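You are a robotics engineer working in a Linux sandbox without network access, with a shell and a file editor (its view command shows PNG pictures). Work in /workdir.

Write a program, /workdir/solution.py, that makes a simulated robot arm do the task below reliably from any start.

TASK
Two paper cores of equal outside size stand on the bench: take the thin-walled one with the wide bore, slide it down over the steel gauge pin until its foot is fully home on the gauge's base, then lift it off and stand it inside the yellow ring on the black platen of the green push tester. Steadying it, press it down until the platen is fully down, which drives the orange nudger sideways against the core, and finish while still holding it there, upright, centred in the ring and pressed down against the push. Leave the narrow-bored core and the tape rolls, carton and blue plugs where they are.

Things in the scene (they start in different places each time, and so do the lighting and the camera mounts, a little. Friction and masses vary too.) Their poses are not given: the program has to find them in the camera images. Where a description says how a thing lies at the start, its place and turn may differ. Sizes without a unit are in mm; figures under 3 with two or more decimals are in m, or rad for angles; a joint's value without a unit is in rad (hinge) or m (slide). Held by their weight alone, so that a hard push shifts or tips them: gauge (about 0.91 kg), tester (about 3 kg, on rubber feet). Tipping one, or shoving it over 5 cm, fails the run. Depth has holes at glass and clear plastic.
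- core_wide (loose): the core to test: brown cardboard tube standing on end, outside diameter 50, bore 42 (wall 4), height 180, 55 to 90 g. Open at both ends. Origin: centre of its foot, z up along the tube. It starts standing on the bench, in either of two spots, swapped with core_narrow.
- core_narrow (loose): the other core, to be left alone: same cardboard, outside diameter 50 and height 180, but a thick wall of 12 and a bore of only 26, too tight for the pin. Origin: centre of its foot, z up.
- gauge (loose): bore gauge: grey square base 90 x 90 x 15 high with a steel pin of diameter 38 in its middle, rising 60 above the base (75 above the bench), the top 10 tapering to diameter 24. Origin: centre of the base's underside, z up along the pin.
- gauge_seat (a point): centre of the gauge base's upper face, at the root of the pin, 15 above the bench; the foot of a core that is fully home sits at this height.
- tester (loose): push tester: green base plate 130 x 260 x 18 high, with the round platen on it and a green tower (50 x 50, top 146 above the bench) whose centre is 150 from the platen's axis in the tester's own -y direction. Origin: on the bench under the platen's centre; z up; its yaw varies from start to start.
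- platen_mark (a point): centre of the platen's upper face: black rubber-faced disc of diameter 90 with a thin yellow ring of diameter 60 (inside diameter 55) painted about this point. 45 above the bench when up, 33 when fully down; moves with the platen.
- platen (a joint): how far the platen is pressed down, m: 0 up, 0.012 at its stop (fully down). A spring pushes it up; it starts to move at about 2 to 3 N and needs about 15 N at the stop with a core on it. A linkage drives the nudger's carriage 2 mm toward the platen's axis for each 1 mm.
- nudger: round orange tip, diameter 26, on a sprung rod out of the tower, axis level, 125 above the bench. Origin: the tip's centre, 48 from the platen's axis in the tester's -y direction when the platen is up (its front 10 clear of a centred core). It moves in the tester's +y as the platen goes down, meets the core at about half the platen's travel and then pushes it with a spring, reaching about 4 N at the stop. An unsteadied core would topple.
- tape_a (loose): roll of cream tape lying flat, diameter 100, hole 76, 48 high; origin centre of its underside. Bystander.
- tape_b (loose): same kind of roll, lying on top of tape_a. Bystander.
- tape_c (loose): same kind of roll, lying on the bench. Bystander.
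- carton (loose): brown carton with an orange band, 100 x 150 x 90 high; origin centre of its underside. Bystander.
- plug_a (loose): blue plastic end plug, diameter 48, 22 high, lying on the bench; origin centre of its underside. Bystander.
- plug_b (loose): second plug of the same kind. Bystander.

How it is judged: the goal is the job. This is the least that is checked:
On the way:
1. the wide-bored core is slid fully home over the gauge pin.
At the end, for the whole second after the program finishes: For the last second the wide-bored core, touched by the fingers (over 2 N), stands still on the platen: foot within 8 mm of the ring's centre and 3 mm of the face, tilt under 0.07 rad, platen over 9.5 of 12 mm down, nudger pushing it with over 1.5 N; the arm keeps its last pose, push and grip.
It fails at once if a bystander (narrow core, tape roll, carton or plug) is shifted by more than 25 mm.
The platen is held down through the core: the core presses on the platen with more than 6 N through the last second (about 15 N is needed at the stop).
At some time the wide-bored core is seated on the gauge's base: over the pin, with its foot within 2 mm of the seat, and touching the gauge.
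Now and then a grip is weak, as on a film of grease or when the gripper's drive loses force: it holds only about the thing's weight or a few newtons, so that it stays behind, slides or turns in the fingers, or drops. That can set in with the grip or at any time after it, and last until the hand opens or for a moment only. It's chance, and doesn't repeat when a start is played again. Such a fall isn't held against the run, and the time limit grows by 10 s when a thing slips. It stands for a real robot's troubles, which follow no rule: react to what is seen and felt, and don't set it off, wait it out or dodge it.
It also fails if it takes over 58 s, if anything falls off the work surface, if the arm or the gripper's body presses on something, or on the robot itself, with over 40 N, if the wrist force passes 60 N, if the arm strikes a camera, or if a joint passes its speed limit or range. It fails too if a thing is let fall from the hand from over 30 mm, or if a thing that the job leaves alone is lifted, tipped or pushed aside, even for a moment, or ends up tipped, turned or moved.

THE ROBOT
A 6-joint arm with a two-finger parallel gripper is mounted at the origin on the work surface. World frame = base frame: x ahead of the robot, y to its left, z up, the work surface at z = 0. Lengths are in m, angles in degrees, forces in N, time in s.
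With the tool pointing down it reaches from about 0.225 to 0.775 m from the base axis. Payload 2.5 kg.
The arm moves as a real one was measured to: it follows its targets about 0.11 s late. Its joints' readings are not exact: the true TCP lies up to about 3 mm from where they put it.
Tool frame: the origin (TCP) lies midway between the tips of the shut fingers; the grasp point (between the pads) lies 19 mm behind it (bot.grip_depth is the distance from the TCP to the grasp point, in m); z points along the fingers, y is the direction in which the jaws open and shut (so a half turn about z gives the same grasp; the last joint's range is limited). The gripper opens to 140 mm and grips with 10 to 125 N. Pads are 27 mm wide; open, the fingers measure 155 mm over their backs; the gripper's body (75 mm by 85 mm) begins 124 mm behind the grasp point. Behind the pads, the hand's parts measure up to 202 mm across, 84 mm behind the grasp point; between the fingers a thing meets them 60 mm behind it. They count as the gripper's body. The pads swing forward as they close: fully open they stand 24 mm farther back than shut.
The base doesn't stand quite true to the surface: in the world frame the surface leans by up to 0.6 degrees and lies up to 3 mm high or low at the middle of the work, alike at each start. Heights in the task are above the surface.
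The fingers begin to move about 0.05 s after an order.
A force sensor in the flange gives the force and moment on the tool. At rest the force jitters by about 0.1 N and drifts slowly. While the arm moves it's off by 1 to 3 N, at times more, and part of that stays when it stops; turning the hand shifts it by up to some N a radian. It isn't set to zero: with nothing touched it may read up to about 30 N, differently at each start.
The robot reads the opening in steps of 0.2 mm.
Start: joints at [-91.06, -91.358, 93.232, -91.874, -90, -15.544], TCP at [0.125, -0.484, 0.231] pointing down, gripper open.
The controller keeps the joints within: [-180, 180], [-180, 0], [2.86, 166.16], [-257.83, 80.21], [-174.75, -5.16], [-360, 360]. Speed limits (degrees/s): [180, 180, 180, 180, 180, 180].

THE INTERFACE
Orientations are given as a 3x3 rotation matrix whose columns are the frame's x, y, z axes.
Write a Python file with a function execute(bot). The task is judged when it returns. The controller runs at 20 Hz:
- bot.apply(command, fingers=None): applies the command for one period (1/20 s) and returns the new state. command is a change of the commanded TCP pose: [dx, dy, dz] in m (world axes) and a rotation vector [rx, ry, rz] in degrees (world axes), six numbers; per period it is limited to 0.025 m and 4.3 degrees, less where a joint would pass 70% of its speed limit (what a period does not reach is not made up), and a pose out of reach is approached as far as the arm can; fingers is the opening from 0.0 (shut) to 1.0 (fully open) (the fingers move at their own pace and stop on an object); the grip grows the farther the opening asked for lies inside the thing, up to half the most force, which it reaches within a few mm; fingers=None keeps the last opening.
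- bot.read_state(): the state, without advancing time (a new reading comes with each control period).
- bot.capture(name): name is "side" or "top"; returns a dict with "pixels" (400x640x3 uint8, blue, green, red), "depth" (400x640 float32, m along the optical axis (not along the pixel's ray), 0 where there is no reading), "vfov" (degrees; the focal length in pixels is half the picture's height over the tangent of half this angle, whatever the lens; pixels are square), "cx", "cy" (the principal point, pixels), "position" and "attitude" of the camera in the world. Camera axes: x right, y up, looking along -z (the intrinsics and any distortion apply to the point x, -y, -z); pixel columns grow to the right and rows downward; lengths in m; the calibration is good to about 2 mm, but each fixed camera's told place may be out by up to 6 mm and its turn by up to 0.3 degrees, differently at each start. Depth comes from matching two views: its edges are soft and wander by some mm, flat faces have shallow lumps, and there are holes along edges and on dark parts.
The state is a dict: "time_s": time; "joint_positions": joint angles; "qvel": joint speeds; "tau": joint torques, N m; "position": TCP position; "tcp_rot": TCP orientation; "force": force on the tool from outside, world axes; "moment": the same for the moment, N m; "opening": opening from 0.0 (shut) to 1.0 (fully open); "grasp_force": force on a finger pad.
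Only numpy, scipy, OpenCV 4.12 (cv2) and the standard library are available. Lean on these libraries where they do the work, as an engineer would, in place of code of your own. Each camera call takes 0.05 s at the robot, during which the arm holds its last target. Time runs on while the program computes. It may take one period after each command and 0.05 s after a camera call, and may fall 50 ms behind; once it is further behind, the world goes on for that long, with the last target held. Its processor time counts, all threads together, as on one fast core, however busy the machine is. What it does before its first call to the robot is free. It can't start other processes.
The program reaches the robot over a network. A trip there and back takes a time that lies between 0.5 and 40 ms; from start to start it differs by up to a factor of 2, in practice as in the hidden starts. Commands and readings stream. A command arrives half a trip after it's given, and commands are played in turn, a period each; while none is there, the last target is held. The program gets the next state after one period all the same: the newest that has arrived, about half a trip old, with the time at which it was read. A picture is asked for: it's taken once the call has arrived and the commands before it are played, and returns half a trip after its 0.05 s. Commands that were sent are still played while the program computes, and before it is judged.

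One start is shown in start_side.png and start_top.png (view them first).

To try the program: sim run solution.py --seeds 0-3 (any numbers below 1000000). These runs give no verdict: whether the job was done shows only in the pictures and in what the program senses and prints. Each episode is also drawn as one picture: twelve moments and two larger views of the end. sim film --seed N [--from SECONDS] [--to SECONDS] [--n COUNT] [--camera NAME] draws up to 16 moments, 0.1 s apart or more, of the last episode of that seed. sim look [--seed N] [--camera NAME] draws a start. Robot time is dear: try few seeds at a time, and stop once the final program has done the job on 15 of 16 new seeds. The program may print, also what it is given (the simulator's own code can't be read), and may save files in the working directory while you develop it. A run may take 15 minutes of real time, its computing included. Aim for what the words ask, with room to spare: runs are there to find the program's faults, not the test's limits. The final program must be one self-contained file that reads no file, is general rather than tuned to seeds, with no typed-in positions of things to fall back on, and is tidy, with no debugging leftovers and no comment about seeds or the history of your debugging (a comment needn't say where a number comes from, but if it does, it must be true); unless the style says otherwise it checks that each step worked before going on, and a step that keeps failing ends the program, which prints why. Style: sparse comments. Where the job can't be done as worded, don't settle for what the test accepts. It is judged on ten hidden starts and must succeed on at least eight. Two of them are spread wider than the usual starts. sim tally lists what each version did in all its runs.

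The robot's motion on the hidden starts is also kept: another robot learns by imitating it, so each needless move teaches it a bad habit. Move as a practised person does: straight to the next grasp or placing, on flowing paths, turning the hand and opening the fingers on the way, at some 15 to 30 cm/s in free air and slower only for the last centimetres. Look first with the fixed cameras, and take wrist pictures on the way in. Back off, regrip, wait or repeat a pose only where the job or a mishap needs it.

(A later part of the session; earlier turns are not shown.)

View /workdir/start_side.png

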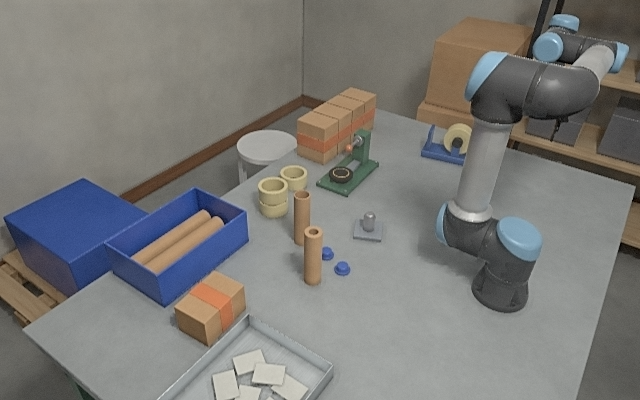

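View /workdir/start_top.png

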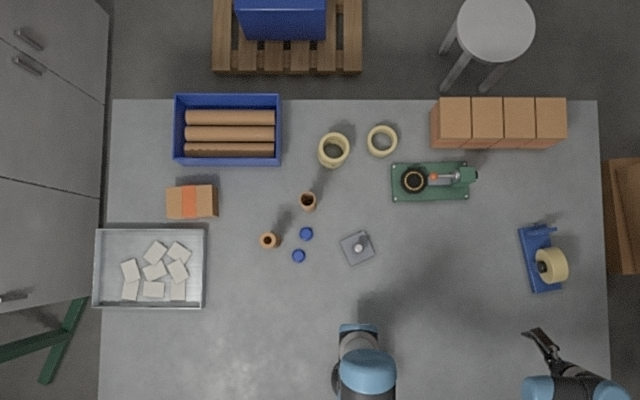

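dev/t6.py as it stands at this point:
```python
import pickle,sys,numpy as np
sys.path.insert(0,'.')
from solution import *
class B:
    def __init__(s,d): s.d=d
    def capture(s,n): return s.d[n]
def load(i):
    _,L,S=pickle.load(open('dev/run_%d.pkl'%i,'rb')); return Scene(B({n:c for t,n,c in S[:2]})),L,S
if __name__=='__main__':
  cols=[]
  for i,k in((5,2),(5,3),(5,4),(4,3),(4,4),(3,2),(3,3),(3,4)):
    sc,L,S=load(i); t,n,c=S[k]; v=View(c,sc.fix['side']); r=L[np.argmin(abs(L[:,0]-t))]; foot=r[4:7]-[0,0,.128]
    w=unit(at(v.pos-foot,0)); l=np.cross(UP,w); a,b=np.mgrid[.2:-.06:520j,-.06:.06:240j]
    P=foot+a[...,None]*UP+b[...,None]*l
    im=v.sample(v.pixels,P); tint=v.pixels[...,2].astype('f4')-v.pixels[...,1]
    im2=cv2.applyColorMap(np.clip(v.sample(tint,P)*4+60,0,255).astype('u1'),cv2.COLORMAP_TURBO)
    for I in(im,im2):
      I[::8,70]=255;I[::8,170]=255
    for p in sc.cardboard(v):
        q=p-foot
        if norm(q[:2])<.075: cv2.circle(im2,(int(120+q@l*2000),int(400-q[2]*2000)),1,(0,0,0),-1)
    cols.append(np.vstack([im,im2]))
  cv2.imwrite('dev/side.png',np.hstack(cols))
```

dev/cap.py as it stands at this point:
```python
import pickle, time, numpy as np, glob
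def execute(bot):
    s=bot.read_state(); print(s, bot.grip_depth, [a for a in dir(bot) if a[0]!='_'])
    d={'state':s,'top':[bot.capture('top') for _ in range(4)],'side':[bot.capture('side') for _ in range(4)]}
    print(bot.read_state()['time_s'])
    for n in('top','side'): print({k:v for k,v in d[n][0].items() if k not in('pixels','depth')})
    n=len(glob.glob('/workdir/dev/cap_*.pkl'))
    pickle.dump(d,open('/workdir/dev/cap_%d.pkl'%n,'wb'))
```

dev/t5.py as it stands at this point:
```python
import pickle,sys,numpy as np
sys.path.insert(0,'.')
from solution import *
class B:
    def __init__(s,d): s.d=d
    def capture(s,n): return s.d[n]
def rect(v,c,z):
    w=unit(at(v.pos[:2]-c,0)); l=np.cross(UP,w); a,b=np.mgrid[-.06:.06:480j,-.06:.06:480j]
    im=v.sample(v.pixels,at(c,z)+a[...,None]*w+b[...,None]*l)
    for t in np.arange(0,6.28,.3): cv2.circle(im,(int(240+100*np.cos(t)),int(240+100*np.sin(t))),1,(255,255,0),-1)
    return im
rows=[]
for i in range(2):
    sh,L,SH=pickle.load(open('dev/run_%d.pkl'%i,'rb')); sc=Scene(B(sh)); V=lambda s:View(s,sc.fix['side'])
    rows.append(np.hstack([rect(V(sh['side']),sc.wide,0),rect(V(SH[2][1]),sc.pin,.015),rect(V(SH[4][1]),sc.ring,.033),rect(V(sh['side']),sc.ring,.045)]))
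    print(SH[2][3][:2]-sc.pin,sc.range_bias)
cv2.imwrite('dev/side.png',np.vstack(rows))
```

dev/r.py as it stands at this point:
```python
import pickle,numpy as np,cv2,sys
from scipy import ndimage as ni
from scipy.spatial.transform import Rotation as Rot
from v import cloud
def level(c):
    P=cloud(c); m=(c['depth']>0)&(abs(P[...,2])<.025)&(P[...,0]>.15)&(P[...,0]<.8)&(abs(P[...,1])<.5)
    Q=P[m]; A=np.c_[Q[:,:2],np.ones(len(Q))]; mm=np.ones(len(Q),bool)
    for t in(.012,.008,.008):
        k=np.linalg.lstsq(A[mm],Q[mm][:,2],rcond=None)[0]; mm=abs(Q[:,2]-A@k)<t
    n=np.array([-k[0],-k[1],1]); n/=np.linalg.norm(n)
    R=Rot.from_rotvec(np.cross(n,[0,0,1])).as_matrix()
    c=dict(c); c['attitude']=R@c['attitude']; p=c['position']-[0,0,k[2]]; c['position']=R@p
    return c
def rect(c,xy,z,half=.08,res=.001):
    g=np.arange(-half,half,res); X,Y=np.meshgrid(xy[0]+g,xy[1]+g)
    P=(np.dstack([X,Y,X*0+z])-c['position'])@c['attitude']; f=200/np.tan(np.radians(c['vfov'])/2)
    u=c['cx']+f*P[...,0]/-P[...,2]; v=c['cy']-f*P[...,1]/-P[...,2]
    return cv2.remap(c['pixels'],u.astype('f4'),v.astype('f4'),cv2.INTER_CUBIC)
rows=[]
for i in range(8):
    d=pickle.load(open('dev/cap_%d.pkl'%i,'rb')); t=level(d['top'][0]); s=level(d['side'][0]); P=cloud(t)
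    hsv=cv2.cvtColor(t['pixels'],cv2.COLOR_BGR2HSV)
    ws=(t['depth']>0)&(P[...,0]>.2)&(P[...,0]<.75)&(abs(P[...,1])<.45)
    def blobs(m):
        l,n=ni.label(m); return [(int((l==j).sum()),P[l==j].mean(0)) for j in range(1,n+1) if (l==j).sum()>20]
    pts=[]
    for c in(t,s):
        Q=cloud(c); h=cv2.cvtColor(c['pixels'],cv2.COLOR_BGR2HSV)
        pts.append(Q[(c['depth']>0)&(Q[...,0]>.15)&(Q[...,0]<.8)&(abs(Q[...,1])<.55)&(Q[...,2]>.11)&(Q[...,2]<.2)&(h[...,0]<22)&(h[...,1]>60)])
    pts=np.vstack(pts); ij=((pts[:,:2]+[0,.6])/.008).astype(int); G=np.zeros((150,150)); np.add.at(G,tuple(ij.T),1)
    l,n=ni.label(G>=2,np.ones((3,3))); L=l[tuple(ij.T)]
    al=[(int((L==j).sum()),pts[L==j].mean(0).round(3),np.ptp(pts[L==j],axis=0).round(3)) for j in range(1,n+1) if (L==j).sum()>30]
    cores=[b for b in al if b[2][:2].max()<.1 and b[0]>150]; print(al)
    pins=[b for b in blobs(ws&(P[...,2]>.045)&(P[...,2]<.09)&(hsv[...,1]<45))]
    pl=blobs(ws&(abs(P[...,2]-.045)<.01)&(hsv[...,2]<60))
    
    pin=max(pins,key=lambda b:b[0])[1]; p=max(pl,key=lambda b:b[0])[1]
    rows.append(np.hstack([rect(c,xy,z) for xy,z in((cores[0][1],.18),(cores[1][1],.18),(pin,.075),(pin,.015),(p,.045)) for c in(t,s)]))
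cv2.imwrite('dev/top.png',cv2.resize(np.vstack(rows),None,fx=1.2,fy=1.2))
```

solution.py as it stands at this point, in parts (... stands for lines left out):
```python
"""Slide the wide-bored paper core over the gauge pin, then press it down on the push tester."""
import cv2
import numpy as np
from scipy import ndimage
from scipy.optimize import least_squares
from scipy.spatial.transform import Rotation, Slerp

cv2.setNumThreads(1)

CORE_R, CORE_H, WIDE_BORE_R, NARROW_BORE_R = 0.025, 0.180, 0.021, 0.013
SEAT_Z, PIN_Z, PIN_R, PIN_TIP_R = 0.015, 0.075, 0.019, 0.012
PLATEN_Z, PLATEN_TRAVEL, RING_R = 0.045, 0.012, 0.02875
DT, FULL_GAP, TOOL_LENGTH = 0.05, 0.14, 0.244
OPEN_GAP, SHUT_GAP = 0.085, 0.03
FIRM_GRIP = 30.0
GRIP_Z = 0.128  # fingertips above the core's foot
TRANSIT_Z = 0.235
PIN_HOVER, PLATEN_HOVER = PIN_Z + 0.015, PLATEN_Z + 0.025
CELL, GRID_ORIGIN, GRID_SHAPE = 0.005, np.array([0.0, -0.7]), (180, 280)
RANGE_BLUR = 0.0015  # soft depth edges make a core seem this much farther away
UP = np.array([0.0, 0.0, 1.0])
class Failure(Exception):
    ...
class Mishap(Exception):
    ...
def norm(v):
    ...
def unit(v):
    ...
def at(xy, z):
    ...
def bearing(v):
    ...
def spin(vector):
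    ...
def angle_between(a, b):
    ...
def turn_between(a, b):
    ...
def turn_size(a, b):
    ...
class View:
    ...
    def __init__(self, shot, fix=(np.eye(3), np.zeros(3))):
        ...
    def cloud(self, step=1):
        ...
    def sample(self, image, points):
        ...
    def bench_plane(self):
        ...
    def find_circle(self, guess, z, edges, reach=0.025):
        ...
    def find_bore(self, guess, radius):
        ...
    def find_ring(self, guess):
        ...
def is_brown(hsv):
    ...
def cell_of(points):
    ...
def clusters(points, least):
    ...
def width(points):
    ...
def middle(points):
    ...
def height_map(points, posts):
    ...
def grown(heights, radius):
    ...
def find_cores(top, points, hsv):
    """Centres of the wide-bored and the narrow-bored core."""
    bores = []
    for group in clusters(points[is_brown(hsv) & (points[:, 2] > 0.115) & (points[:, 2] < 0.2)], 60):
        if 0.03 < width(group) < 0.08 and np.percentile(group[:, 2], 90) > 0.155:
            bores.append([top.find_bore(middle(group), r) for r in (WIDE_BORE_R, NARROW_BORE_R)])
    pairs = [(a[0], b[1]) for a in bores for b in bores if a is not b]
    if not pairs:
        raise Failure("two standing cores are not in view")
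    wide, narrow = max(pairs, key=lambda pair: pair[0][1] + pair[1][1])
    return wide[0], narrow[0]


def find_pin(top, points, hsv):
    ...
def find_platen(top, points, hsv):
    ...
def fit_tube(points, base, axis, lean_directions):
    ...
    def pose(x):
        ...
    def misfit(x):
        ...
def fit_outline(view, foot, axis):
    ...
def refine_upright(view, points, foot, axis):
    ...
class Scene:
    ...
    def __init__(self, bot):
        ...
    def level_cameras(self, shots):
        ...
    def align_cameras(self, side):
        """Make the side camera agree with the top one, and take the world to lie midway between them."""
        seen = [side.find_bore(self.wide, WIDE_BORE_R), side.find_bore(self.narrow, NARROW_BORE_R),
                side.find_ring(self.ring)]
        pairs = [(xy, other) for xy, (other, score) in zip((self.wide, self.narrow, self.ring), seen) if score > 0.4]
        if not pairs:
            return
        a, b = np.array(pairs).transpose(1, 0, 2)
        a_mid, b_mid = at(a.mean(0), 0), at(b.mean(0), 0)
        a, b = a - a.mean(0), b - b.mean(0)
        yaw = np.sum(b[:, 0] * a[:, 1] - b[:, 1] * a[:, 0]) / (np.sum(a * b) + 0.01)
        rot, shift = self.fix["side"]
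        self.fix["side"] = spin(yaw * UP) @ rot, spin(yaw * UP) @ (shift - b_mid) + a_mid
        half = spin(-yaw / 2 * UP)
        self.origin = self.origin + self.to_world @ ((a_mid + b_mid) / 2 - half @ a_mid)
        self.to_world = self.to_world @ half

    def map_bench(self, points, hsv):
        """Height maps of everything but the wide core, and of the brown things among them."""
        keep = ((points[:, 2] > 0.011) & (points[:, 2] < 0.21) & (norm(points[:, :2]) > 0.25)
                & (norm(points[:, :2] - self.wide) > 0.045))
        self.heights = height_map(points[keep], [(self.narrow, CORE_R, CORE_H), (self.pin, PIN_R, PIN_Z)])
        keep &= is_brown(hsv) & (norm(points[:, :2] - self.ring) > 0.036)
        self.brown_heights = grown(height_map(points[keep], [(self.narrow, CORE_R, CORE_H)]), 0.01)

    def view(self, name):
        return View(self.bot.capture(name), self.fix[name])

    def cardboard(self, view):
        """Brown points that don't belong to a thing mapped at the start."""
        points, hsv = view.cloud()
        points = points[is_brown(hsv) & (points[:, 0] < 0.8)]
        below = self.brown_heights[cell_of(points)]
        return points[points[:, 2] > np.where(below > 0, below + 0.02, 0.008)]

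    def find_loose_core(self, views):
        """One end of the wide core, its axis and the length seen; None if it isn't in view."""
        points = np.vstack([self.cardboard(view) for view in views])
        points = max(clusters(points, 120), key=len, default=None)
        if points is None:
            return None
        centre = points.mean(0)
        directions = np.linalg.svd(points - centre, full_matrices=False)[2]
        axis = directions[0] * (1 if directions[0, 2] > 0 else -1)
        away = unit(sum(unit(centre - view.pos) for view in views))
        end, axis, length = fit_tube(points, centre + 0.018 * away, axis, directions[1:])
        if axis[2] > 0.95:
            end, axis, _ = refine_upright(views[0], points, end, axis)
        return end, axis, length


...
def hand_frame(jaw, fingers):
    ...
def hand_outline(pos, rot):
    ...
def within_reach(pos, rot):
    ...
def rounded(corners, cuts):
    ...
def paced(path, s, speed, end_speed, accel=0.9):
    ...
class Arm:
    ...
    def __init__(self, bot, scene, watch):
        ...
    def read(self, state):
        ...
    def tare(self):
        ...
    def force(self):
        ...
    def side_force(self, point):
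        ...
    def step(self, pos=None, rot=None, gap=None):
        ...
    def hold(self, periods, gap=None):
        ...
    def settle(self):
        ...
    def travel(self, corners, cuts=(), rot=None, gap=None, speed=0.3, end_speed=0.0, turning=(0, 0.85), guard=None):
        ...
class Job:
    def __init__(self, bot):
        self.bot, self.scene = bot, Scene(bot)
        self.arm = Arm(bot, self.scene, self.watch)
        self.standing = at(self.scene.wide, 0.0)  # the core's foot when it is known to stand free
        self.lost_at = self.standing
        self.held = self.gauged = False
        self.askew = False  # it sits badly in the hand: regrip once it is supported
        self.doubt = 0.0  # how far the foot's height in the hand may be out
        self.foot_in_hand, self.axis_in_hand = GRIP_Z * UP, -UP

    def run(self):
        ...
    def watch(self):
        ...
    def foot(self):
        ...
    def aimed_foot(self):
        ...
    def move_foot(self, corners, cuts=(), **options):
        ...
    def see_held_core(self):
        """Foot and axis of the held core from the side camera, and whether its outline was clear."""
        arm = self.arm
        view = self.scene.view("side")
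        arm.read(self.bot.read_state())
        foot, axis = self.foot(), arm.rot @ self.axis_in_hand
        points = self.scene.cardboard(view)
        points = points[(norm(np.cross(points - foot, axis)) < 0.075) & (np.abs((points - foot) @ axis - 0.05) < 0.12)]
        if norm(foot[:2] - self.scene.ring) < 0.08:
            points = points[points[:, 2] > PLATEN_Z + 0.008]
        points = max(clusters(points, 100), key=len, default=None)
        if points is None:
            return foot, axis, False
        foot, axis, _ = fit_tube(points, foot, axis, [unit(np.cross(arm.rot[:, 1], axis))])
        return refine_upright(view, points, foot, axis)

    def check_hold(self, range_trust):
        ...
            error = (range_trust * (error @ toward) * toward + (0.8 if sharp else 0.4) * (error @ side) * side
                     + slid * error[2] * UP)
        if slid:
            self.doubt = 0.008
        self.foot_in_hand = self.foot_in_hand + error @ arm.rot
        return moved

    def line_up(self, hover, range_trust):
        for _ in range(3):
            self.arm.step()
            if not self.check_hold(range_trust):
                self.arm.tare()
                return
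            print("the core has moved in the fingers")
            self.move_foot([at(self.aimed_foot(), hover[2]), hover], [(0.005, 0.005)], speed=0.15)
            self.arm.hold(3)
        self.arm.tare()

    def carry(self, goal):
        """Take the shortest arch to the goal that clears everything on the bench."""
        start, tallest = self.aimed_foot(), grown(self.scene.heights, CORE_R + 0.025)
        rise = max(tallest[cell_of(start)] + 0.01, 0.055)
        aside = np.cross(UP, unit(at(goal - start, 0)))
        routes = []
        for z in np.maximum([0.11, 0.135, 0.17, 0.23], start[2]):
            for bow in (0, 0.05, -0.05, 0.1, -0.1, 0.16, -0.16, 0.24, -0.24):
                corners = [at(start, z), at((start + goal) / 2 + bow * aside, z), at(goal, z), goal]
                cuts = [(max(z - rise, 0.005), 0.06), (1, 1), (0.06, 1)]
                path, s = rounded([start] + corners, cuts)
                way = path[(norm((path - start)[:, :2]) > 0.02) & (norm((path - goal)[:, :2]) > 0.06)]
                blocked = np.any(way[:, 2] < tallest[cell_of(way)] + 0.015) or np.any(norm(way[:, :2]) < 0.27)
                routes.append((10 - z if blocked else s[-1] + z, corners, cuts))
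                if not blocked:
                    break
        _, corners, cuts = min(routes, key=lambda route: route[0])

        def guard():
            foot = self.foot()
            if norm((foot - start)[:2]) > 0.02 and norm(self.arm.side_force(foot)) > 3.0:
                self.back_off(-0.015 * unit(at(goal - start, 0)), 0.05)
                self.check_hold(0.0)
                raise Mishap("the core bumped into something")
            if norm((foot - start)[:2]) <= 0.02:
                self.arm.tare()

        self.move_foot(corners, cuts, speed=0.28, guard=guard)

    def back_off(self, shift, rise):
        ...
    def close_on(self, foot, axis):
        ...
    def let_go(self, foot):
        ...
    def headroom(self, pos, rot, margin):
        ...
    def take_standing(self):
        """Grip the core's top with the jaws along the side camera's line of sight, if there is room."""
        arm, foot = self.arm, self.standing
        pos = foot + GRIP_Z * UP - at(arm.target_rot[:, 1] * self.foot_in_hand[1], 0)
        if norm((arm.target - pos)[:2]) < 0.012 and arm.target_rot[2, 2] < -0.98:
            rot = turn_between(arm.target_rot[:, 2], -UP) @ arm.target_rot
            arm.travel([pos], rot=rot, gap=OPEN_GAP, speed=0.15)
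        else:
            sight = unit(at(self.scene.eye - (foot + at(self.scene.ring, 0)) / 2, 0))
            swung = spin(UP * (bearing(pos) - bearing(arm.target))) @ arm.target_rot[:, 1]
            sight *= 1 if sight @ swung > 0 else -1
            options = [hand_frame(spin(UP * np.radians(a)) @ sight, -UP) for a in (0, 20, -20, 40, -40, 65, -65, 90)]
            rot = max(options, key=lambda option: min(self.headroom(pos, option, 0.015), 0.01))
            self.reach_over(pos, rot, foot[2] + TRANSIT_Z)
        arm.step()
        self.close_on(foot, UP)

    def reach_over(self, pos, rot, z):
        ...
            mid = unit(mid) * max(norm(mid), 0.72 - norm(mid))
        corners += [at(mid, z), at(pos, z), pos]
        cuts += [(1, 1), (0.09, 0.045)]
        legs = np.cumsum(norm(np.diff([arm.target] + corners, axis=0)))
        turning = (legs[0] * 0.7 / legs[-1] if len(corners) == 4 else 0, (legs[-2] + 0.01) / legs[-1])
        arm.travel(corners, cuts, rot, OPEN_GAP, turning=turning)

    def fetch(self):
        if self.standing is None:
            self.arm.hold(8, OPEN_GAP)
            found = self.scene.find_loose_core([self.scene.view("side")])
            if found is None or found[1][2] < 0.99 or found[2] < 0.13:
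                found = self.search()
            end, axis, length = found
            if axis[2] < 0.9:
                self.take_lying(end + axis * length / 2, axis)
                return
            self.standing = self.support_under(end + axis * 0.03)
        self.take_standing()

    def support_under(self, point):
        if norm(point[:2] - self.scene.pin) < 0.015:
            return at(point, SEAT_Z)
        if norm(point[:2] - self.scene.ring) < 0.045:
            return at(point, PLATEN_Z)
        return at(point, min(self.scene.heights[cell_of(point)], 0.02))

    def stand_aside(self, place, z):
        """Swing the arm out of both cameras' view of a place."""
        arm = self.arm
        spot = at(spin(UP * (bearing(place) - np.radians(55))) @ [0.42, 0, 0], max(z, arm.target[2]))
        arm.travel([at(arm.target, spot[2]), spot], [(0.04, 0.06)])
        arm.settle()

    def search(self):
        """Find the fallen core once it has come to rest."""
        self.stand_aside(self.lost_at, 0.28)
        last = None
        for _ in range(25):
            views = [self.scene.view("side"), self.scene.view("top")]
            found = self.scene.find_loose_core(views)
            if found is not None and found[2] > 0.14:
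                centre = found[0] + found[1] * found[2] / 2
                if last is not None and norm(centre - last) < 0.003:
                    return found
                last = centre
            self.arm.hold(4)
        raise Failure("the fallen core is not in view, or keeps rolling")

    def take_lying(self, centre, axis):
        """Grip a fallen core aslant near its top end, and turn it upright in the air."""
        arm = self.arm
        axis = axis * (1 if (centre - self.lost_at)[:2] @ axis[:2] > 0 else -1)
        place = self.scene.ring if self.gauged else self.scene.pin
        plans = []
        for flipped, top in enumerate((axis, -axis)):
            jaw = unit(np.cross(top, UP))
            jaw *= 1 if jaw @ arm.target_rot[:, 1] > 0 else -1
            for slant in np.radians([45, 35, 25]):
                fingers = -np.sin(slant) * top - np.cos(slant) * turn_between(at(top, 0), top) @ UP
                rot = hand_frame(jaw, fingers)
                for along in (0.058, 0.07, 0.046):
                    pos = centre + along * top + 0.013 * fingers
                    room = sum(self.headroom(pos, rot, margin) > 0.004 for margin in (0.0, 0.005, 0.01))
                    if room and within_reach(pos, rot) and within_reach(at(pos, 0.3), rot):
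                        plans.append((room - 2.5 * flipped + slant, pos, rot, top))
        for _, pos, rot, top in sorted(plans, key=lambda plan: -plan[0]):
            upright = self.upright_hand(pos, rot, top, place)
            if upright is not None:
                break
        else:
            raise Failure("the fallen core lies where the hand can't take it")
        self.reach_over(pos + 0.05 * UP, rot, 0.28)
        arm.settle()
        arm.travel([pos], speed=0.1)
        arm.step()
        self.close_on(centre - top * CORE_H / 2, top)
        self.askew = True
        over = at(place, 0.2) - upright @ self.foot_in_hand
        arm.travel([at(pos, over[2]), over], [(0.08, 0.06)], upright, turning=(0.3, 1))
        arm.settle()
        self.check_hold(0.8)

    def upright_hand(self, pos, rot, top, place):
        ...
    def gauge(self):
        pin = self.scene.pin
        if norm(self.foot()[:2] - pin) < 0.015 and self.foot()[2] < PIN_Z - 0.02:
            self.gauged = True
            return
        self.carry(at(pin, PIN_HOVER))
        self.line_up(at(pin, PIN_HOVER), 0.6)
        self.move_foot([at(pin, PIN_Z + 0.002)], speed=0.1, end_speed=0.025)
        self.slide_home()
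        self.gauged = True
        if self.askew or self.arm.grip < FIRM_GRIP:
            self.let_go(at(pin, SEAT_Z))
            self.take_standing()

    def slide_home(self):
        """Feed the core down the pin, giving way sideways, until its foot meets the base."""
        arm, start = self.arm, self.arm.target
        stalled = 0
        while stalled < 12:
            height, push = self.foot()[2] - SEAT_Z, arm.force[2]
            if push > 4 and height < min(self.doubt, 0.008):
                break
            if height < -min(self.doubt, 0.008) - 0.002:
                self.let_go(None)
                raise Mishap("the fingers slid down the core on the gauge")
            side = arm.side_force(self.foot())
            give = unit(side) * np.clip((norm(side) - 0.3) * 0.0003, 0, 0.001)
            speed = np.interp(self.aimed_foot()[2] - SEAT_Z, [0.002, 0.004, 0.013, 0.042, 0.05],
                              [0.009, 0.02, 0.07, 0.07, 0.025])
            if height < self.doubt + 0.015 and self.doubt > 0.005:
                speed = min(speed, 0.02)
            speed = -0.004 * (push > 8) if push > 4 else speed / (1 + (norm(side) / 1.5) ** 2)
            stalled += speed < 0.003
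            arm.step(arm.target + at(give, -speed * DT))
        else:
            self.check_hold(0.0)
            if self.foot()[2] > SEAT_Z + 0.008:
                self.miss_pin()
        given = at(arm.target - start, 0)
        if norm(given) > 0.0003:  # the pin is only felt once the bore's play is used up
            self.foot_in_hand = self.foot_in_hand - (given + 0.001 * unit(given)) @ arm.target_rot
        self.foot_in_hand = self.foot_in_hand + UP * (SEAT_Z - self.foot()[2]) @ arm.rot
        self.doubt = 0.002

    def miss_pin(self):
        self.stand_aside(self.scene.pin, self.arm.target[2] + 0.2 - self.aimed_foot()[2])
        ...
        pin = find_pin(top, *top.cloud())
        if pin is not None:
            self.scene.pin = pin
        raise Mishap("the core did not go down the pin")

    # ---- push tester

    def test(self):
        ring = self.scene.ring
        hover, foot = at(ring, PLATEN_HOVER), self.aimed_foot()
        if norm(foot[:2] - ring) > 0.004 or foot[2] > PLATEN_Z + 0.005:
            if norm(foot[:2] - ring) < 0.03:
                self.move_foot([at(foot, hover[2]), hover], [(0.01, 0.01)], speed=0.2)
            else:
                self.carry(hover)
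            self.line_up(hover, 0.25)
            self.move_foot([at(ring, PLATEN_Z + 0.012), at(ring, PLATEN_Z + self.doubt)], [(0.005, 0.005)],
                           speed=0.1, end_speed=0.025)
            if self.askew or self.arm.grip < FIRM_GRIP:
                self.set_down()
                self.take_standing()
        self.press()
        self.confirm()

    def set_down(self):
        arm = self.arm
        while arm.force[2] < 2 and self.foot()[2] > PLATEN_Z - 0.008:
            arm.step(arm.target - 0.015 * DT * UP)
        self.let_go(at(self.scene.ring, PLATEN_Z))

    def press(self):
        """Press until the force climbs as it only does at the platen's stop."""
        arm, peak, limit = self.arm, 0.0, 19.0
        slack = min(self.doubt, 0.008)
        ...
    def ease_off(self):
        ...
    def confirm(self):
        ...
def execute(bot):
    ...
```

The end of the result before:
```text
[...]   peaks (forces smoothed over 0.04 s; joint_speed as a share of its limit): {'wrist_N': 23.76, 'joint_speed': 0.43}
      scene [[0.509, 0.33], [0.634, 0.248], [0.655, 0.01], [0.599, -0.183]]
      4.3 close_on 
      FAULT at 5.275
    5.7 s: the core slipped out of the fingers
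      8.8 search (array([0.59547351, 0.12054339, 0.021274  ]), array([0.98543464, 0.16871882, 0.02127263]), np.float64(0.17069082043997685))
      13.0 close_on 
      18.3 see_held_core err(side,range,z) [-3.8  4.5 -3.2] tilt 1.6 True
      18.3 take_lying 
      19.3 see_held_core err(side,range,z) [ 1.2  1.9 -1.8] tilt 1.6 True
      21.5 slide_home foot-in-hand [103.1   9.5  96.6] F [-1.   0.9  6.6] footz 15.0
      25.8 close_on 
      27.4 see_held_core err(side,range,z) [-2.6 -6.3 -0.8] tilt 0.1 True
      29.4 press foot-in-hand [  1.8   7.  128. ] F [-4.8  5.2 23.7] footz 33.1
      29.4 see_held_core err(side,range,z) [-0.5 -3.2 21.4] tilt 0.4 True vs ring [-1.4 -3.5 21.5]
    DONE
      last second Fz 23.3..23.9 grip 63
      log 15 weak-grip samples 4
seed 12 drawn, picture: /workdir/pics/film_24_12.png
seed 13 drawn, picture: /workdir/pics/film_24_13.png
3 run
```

```bash
cd /workdir; cat > dev/t8.py <<'E'
from t6 import *
_,L,S=pickle.load(open('dev/run_12.pkl','rb')); _,_,S2=pickle.load(open('dev/run_13.pkl','rb'))
ims=[S[0][2],S[3][2],S2[0][2],S2[1][2]]
cv2.imwrite('dev/side.png',cv2.resize(np.hstack([c['pixels'][100:330,190:400] for c in ims]),None,fx=2.3,fy=2.3,interpolation=cv2.INTER_CUBIC))
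s=Scene.__new__(Scene); sh={n:c for t,n,c in S2}; s.level_cameras(sh)
p,h=map(np.vstack,zip(*[View(sh[n],s.fix[n]).cloud() for n in sh]))
for g in clusters(p[is_brown(h)&(p[:,2]>.115)&(p[:,2]<.2)],60): print(len(g),middle(g),width(g),np.percentile(g[:,2],90))
E
python3 dev/t8.py
```

View /workdir/dev/side.png

View /workdir/pics/film_24_13.png

```text
1146 [0.59763547 0.2761659 ] 0.11660751836720717 0.17564538748505493
6861 [ 0.82816969 -0.44777083] 0.3735176988070388 0.16363032013188028
```

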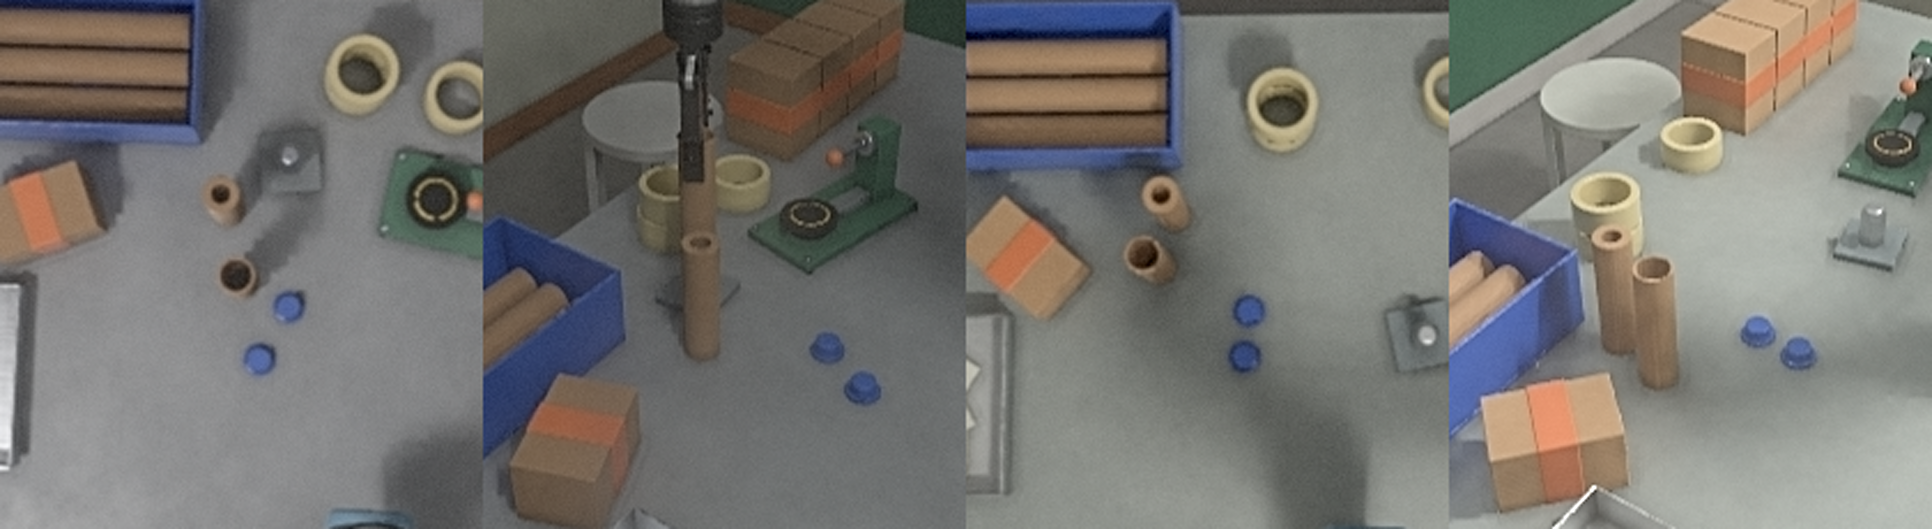

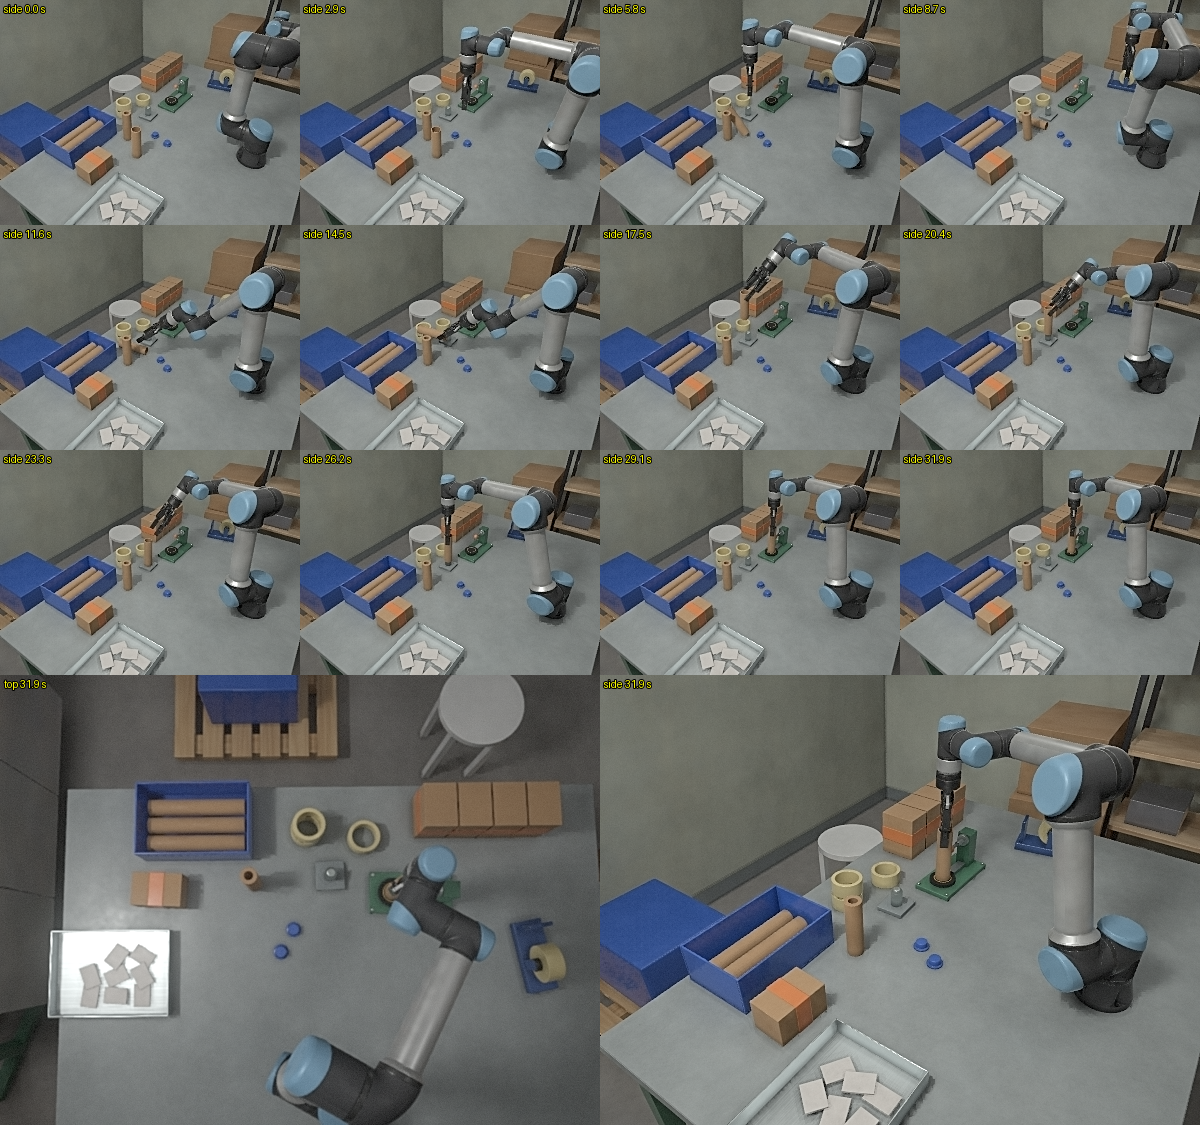

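```bash
cd /workdir; python3 - <<'E'
s=open('solution.py').read()
def rep(a,b):
    global s
    assert s.count(a)==1,(a,s.count(a)); s=s.replace(a,b)
def cut(a,b,new):
    global s
    i=s.index(a); j=s.index(b,i); s=s[:i]+new+s[j:]
rep("from scipy.spatial.transform","from scipy.spatial import cKDTree\nfrom scipy.spatial.transform")
cut("    bores = []\n","    if not pairs:\n        raise Failure(\"two",'''    bores = []
    for group in clusters(points[is_brown(hsv) & (points[:, 2] > 0.115) & (points[:, 2] < 0.2)], 60):
        while len(group) >= 60 and width(group) < 0.2:
            crowd = cKDTree(group[:, :2]).query_ball_point(group[::5, :2], 0.03, return_length=True)
            near = norm(group[:, :2] - group[5 * crowd.argmax(), :2]) < 0.045
            if np.percentile(group[near, 2], 90) > 0.155:
                bores.append([top.find_bore(middle(group[near]), r) for r in (WIDE_BORE_R, NARROW_BORE_R)])
            group = group[~near]
    pairs = [(a[0], b[1]) for a in bores for b in bores
             if norm(a[0][0] - b[1][0]) > 2 * CORE_R and min(a[0][1], b[1][1]) > 0.4]
''')
rep('''    def view(self, name):''','''    def visible_above(self, xy):
        """Height from which the side camera sees a core standing at xy."""
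        share = np.linspace(0.04, 0.3, 80)
        ray = xy + share[:, None] * (self.eye[:2] - xy)
        tops = grown(self.heights, 0.02)[cell_of(ray)]
        share -= CORE_R / norm(self.eye[:2] - xy)
        return np.max((tops - share * self.eye[2]) / (1 - share))

    def view(self, name):''')
rep("        self.doubt = 0.0  # how far the foot's height in the hand may be out\n",
"        self.doubt = 0.0  # how far the foot's height in the hand may be out\n        self.jaw_error = None  # the cameras' error along the jaws, known once the pin has confirmed it\n")
cut("        points = max(clusters(points, 100)","    def line_up",'''        points = max(clusters(points, 250), key=len, default=None)
        if points is None:
            return foot, axis, False
        foot, rough_axis, _ = fit_tube(points, foot, axis, [unit(np.cross(arm.rot[:, 1], axis))])
        if angle_between(rough_axis, axis) < 0.08:  # within what depth can tell
            return refine_upright(view, points, foot + 0.06 * (rough_axis - axis), axis)
        return refine_upright(view, points, foot, rough_axis)

    def check_hold(self):
        """Update how the core sits in the hand; True if it has slid or turned."""
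        arm = self.arm
        foot, axis, sharp = self.see_held_core()
        error = foot - self.foot()
        if error[2] > 0.008:  # a hanging core can't rise, so its foot is hidden
            error = error - axis * error[2]
        tilt = angle_between(axis, arm.rot @ self.axis_in_hand)
        moved = error[2] < -0.012 or norm(error[:2]) > 0.014 or tilt > (0.05 if sharp else 0.1)
        slid = moved or error[2] < -0.005 or self.doubt > 0.008
        if moved:
            self.askew, self.axis_in_hand = True, axis @ arm.rot
        else:
            toward = unit(at(self.scene.eye - foot, 0))
            side = np.cross(UP, toward)
            range_trust = 0.6 if self.jaw_error is None or self.askew else 0.25
            error = (range_trust * (error @ toward) * toward + (0.8 if sharp else 0.4) * (error @ side) * side
                     + slid * error[2] * UP)
        if slid:
            self.doubt = 0.008
        self.foot_in_hand = self.foot_in_hand + error @ arm.rot
        return moved

''')
cut("    def line_up","    def carry",'''    def line_up(self, hover):
        for _ in range(3):
            self.arm.step()
            if not self.check_hold():
                break
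            print("the core has moved in the fingers")
            self.move_foot([at(self.aimed_foot(), hover[2]), hover], [(0.005, 0.005)], speed=0.15)
            self.arm.hold(3)
        self.arm.tare()

''')
import re
s=re.sub(r"check_hold\(0\.\d+\)","check_hold()",s)
rep("np.maximum([0.11, 0.135, 0.17, 0.23], start[2])","np.maximum([0.11, 0.135, 0.17, 0.23], max(start[2], goal[2] + 0.01))")
rep('''        pos = foot + GRIP_Z * UP - at(arm.target_rot[:, 1] * self.foot_in_hand[1], 0)
''','''        pos = foot + GRIP_Z * UP - (0 if self.jaw_error is None else self.jaw_error)
''')
cut("    def fetch","    def stand_aside",'''    def fetch(self):
        if self.standing is None:
            self.arm.hold(8, OPEN_GAP)
            found = self.scene.find_loose_core([self.scene.view("side")])
            if found is None or found[1][2] < 0.99 or found[2] < 0.13:
                found = self.search()
            end, axis, length = found
            if axis[2] < 0.9:
                self.take_lying(end + axis * length / 2, axis)
                return
            self.standing = self.scene.support_under(end + axis * 0.03)
        self.take_standing()

''')
rep('''    def find_loose_core(self, views):''','''    def support_under(self, point):
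        if norm(point[:2] - self.pin) < 0.015:
            return at(point, SEAT_Z)
        if norm(point[:2] - self.ring) < 0.045:
            return at(point, PLATEN_Z)
        return at(point, min(self.heights[cell_of(point)], 0.02))

    def find_standing_core(self, side, top):
        """The wide core's foot if its bore shows from above, or None."""
        points = np.vstack([self.cardboard(side), self.cardboard(top)])
        points = max(clusters(points[points[:, 2] > 0.13], 40), key=len, default=None)
        if points is None:
            return None
        guess = self.support_under(middle(points))
        xy, score = top.find_circle(guess, guess[2] + CORE_H, [(WIDE_BORE_R, 1)])
        return self.support_under(xy) if score > 0.5 and norm(xy - self.narrow) > 2 * CORE_R else None

    def find_loose_core(self, views):''')
rep("self.stand_aside(self.lost_at, 0.28)","self.stand_aside(self.lost_at, 0.3)")
rep('''            found = self.scene.find_loose_core(views)
''','''            foot = self.scene.find_standing_core(*views)
            found = self.scene.find_loose_core(views) if foot is None else (foot, UP, CORE_H)
''')
rep('''        arm.travel([at(pos, over[2]), over], [(0.08, 0.06)], upright, turning=(0.3, 1))
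''','''        clear = (0.21 - pos[2]) / (over[2] - pos[2] + norm((over - pos)[:2]))
        arm.travel([at(pos, 0.12)], speed=0.25, end_speed=0.0) if False else None
        arm.travel([at(pos, over[2]), over], [(0.08, 0.06)], upright, turning=(clear, 1))
'''.replace("        arm.travel([at(pos, 0.12)], speed=0.25, end_speed=0.0) if False else None\n",""))
rep('''        self.carry(at(pin, PIN_HOVER))
        self.line_up(at(pin, PIN_HOVER), 0.6)
        self.move_foot([at(pin, PIN_Z + 0.002)], speed=0.1, end_speed=0.025)
''','''        hover = at(pin, max(PIN_HOVER, self.scene.visible_above(pin) + 0.01))
        self.carry(hover)
        self.line_up(hover)
        self.move_foot([at(pin, PIN_Z + 0.002)], speed=0.15, end_speed=0.025)
''')
rep('''        self.doubt = 0.002
''','''        self.doubt = 0.002
        if not self.askew:
            self.jaw_error = at(arm.target_rot[:, 1] * self.foot_in_hand[1], 0)
''')
cut("    def test(self)","    def set_down",'''    def test(self):
        ring = self.scene.ring
        hover = at(ring, PLATEN_HOVER)
        for _ in range(3):
            foot = self.aimed_foot()
            if norm(foot[:2] - ring) > 0.03:
                self.carry(hover)
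            else:
                if foot[2] < PLATEN_Z + 0.005 and not self.check_hold() and norm(self.foot()[:2] - ring) < 0.004:
                    break
                self.move_foot([at(foot, hover[2]), hover], [(0.01, 0.01)], speed=0.2)
            self.line_up(hover)
            self.move_foot([at(ring, PLATEN_Z + 0.012), at(ring, PLATEN_Z + min(self.doubt, 0.008))],
                           [(0.005, 0.005)], speed=0.1, end_speed=0.025)
            if not self.askew and self.arm.grip > FIRM_GRIP:
                break
            self.set_down()
            self.take_standing()
        self.press()
        self.confirm()

''')
open('solution.py','w').write(s)
E
cat > dev/cap.py <<'E'
import pickle, os
def execute(bot):
    d={'top':[bot.capture('top')],'side':[bot.capture('side')]}
    n='%.5f'%d['top'][0]['position'][0]; print(n)
    pickle.dump(d,open('/workdir/dev/sc_%s.pkl'%n,'wb'))
E
sim run dev/cap.py --seeds 100-131 | grep -E "^seed|^    0" | paste - - | awk '{print $2,$NF}' | tr '\n' ' '
cat > dev/t9.py <<'E'
import glob
from t6 import *
import solution as S_
np.set_printoptions(precision=3,suppress=True,linewidth=200)
sets=[(f,{n:v[0] for n,v in pickle.load(open(f,'rb')).items() if n!='state'}) for f in sorted(glob.glob('dev/sc_*.pkl')+glob.glob('dev/cap_*.pkl'))]
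sets+=[(i,{n:c for t,n,c in pickle.load(open('dev/run_%d.pkl'%i,'rb'))[2][:2]}) for i in range(8,16)]
ims=[]
for f,sh in sets:
    try: sc=Scene(B(sh))
    except Failure as e: print(f,'FAIL',e); continue
    top=View(sh['top'],sc.fix['top']); side=View(sh['side'],sc.fix['side'])
    sco=[top.find_bore(c,r)[1] for c,r in((sc.wide,.021),(sc.narrow,.013),(sc.wide,.013),(sc.narrow,.021))]
    res=[norm(x[0]-c)*1e3 for x,c in((side.find_bore(sc.wide,.021),sc.wide),(side.find_bore(sc.narrow,.013),sc.narrow),(side.find_ring(sc.ring),sc.ring))]
    print(str(f)[-11:],np.r_[sc.wide,sc.pin,sc.ring],'d %.0f %.0f'%(norm(sc.wide-sc.narrow)*1e3,norm(sc.pin-sc.narrow)*1e3),np.round(sco,2),'m %.2f'%(sco[0]+sco[1]-sco[2]-sco[3]),np.round(res,1),'pin %.2f vis %.0f %.0f'%(top.find_circle(sc.pin,.075,[(.013,-1)],.003)[1],sc.visible_above(sc.pin)*1e3,sc.visible_above(sc.ring)*1e3))
    a,b=np.mgrid[-.04:.04:80j,-.04:.04:80j]; row=[]
    for c,z in((sc.wide,.18),(sc.pin,.075),(sc.ring,.045)):
        im=top.sample(top.pixels,np.dstack([c[0]+a,c[1]+b,0*a+z])); im[39:41,39:41]=(0,0,255); row.append(im)
    ims.append(np.hstack(row))
while len(ims)%6: ims.append(ims[0]*0)
cv2.imwrite('dev/top.png',np.vstack([np.hstack(ims[i:i+6]) for i in range(0,len(ims),6)]))
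E
python3 dev/t9.py
```

View /workdir/dev/top.png

```text
100: 0.42682 101: 0.41459 102: 0.40963 103: 0.42028 104: 0.43322 105: 0.40557 106: 0.40713 107: 0.40319 108: 0.42745 109: 0.41483 110: 0.41361 111: 0.43842 112: 0.40399 113: 0.41109 114: 0.43646 115: 0.40108 116: 0.43838 117: 0.42556 118: 0.41488 119: 0.43643 120: 0.42209 121: 0.41180 122: 0.40422 123: 0.41664 124: 0.44172 125: 0.41096 126: 0.41656 127: 0.41976 128: 0.43850 129: 0.43695 130: 0.41174 131: 0.40363 v/cap_0.pkl [ 0.363  0.363  0.563 -0.035  0.413 -0.129] d 303 288 [0.81 0.83 0.55 0.21] m 0.88 [1.5 1.7 0.2] pin 0.72 vis 2 30
v/cap_1.pkl [ 0.531  0.314  0.425 -0.071  0.656 -0.16 ] d 109 426 [0.75 0.84 0.67 0.24] m 0.70 [0.6 0.5 0.7] pin 0.77 vis 0 29
v/cap_2.pkl [ 0.518  0.183  0.575  0.004  0.536 -0.244] d 152 340 [0.79 0.84 0.66 0.24] m 0.73 [0.4 1.  1.3] pin 0.72 vis -1 27
v/cap_3.pkl [ 0.587  0.22   0.443  0.021  0.595 -0.277] d 116 228 [0.81 0.84 0.55 0.4 ] m 0.70 [0.4 1.3 1.1] pin 0.73 vis 7 25
v/cap_4.pkl [ 0.611  0.166  0.714  0.047  0.566 -0.099] d 245 402 [0.74 0.84 0.57 0.21] m 0.81 [0.8 0.3 0.6] pin 0.63 vis 1 32
v/cap_5.pkl [ 0.642  0.272  0.569  0.101  0.523 -0.119] d 167 213 [0.6  0.81 0.64 0.29] m 0.48 [0.4 0.7 0.8] pin 0.68 vis 59 32
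v/cap_6.pkl [ 0.394  0.348  0.61  -0.1    0.622 -0.284] d 273 347 [0.78 0.77 0.5  0.2 ] m 0.84 [0.8 0.8 0.5] pin 0.73 vis -2 28
v/cap_7.pkl [ 0.62   0.349  0.498 -0.08   0.551 -0.347] d 185 419 [0.72 0.82 0.62 0.3 ] m 0.62 [0.4 0.6 1. ] pin 0.74 vis -1 28
0.40108.pkl [ 0.638  0.286  0.521  0.103  0.525 -0.158] d 177 191 [0.73 0.79 0.61 0.26] m 0.65 [0.7 0.6 1.1] pin 0.75 vis 72 28
0.40319.pkl [ 0.503  0.289  0.682 -0.083  0.48  -0.257] d 129 310 [0.72 0.82 0.63 0.22] m 0.70 [1.5 0.8 1. ] pin 0.76 vis 2 31
0.40363.pkl [ 0.344  0.313  0.56   0.026  0.491 -0.239] d 251 261 [0.74 0.82 0.56 0.14] m 0.86 [0.7 0.4 1. ] pin 0.71 vis 4 27
0.40399.pkl [ 0.491  0.293  0.622 -0.049  0.568 -0.221] d 149 251 [0.8  0.84 0.54 0.2 ] m 0.90 [0.7 0.9 0.4] pin 0.75 vis 0 33
0.40422.pkl [ 0.543  0.216  0.653  0.047  0.508 -0.122] d 121 151 [0.77 0.81 0.41 0.2 ] m 0.98 [0.4 0.5 0.9] pin 0.75 vis 4 28
0.40557.pkl [ 0.511  0.351  0.593 -0.08   0.506 -0.266] d 207 293 [0.74 0.84 0.6  0.25] m 0.74 [0.2 0.7 0.7] pin 0.76 vis 3 26
0.40713.pkl [ 0.625  0.196  0.431  0.112  0.4   -0.151] d 159 131 [0.8  0.84 0.5  0.36] m 0.78 [0.3 1.4 1.3] pin 0.77 vis 11 33
0.40963.pkl [ 0.412  0.331  0.636 -0.03   0.494 -0.194] d 252 294 [0.69 0.82 0.57 0.22] m 0.72 [0.6 0.5 0.3] pin 0.79 vis -1 32
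0.41096.pkl [ 0.541  0.322  0.488  0.122  0.643 -0.24 ] d 104 176 [0.78 0.82 0.43 0.19] m 0.97 [0.2 0.6 0.4] pin 0.75 vis 8 29
0.41109.pkl [ 0.37   0.226  0.558  0.044  0.542 -0.285] d 234 199 [0.74 0.79 0.71 0.19] m 0.63 [0.7 0.8 0.2] pin 0.68 vis 1 34
0.41174.pkl [ 0.571  0.153  0.5   -0.073  0.424 -0.301] d 138 332 [0.79 0.84 0.51 0.27] m 0.85 [0.3 0.7 1.2] pin 0.76 vis 1 24
0.41180.pkl [ 0.358  0.395  0.546 -0.058  0.475 -0.281] d 275 354 [0.71 0.83 0.46 0.13] m 0.95 [1.7 0.9 2. ] pin 0.69 vis 3 30
0.41361.pkl [ 0.663  0.172  0.535  0.034  0.566 -0.135] d 254 285 [0.66 0.81 0.54 0.2 ] m 0.74 [0.5 0.3 0.7] pin 0.77 vis 1 31
0.41459.pkl [ 0.67   0.184  0.429  0.084  0.501 -0.098] d 253 209 [0.68 0.81 0.6  0.22] m 0.67 [1.  0.3 1.2] pin 0.76 vis 37 30
0.41483.pkl [ 0.514  0.249  0.492  0.117  0.413 -0.175] d 90 172 [0.65 0.82 0.58 0.2 ] m 0.69 [0.7 0.9 1.1] pin 0.77 vis 96 29
0.41488.pkl [ 0.547  0.105  0.66  -0.088  0.491 -0.138] d 249 466 [0.77 0.85 0.68 0.27] m 0.67 [0.8 0.9 1.6] pin 0.69 vis -1 32
0.41656.pkl [ 0.46   0.293  0.559  0.019  0.437 -0.21 ] d 206 202 [0.77 0.85 0.58 0.21] m 0.83 [0.9 0.8 0.2] pin 0.80 vis 3 30
0.41664.pkl [ 0.505  0.262  0.57   0.046  0.413 -0.275] d 106 303 [0.79 0.84 0.54 0.34] m 0.75 [0.5 0.5 0.2] pin 0.76 vis 3 32
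0.41976.pkl [ 0.378  0.334  0.519  0.07   0.5   -0.266] d 267 240 [0.74 0.83 0.44 0.16] m 0.98 [0.8 0.4 0.9] pin 0.76 vis 12 29
0.42028.pkl [ 0.486  0.352  0.607  0.039  0.556 -0.165] d 196 210 [0.74 0.8  0.62 0.24] m 0.68 [0.5 0.9 1.3] pin 0.73 vis -1 32
0.42209.pkl [ 0.511  0.369  0.584 -0.039  0.613 -0.213] d 174 288 [0.68 0.8  0.63 0.18] m 0.67 [1.1 1.2 0.6] pin 0.77 vis 3 30
0.42556.pkl [ 0.508  0.221  0.544  0.11   0.589 -0.089] d 112 124 [0.8  0.83 0.66 0.36] m 0.60 [0.7 0.6 0.3] pin 0.80 vis 14 30
0.42682.pkl [ 0.487  0.313  0.52  -0.024  0.458 -0.225] d 177 301 [0.75 0.8  0.44 0.15] m 0.97 [0.5 1.1 1.4] pin 0.71 vis 3 27
0.42745.pkl [ 0.58   0.405  0.643  0.064  0.593 -0.217] d 167 180 [0.77 0.84 0.59 0.22] m 0.81 [0.4 0.4 0.1] pin 0.83 vis 5 27
0.43322.pkl [ 0.455  0.217  0.638  0.048  0.548 -0.181] d 193 237 [0.73 0.8  0.67 0.18] m 0.68 [0.7 0.8 0.1] pin 0.76 vis 1 30
0.43643.pkl [ 0.373  0.325  0.606 -0.084  0.46  -0.322] d 320 294 [0.7  0.79 0.62 0.17] m 0.69 [0.7 0.7 0.3] pin 0.81 vis 1 27
0.43646.pkl [ 0.61   0.214  0.422 -0.118  0.474 -0.296] d 128 355 [0.77 0.85 0.48 0.36] m 0.78 [1.1 1.4 2.2] pin 0.75 vis 3 29
0.43695.pkl [ 0.557  0.32   0.44  -0.05   0.471 -0.287] d 148 357 [0.72 0.79 0.61 0.24] m 0.66 [0.9 1.  0.3] pin 0.73 vis 5 26
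0.43838.pkl [ 0.385  0.387  0.649  0.058  0.536 -0.188] d 257 224 [0.79 0.81 0.45 0.25] m 0.90 [0.8 1.5 0.9] pin 0.66 vis 4 29
0.43842.pkl [ 0.381  0.198  0.494 -0.107  0.608 -0.283] d 257 306 [0.76 0.81 0.71 0.24] m 0.63 [1.2 1.1 0.8] pin 0.76 vis 3 27
0.43850.pkl [ 0.646  0.292  0.482 -0.033  0.515 -0.225] d 202 363 [0.66 0.8  0.67 0.23] m 0.56 [0.5 0.1 0.5] pin 0.77 vis 1 33
0.44172.pkl [ 0.647  0.235  0.618 -0.112  0.393 -0.295] d 181 456 [0.67 0.79 0.66 0.18] m 0.61 [0.6 0.7 0.2] pin 0.81 vis -0 32
8 [ 0.434  0.271  0.543  0.009  0.432 -0.189] d 229 239 [0.75 0.81 0.64 0.2 ] m 0.72 [2.  2.3 0.7] pin 0.75 vis 3 33
9 [ 0.62   0.349  0.498 -0.08   0.551 -0.347] d 185 419 [0.72 0.82 0.62 0.29] m 0.62 [0.2 0.4 0.3] pin 0.74 vis -2 28
10 [ 0.668  0.213  0.474  0.078  0.647 -0.155] d 188 218 [0.71 0.84 0.61 0.21] m 0.73 [1.  0.6 0.7] pin 0.74 vis 18 29
11 [ 0.394  0.348  0.61  -0.1    0.622 -0.284] d 273 347 [0.78 0.77 0.5  0.2 ] m 0.85 [0.7 0.8 0.4] pin 0.73 vis -2 28
12 [ 0.504  0.184  0.684  0.119  0.63  -0.096] d 110 114 [0.78 0.81 0.5  0.23] m 0.85 [0.4 1.1 1.2] pin 0.68 vis 152 28
13 [ 0.554  0.286  0.449 -0.1    0.524 -0.313] d 84 408 [0.7  0.78 0.52 0.11] m 0.85 [0.3 1.3 1.3] pin 0.78 vis 6 29
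14 [ 0.457  0.25   0.423  0.045  0.446 -0.21 ] d 160 254 [0.78 0.82 0.68 0.29] m 0.62 [0.6 0.9 0.4] pin 0.72 vis 9 29
15 [ 0.509  0.33   0.655  0.01   0.599 -0.183] d 149 239 [0.78 0.82 0.45 0.23] m 0.93 [0.5 0.8 0.6] pin 0.71 vis -1 29
```

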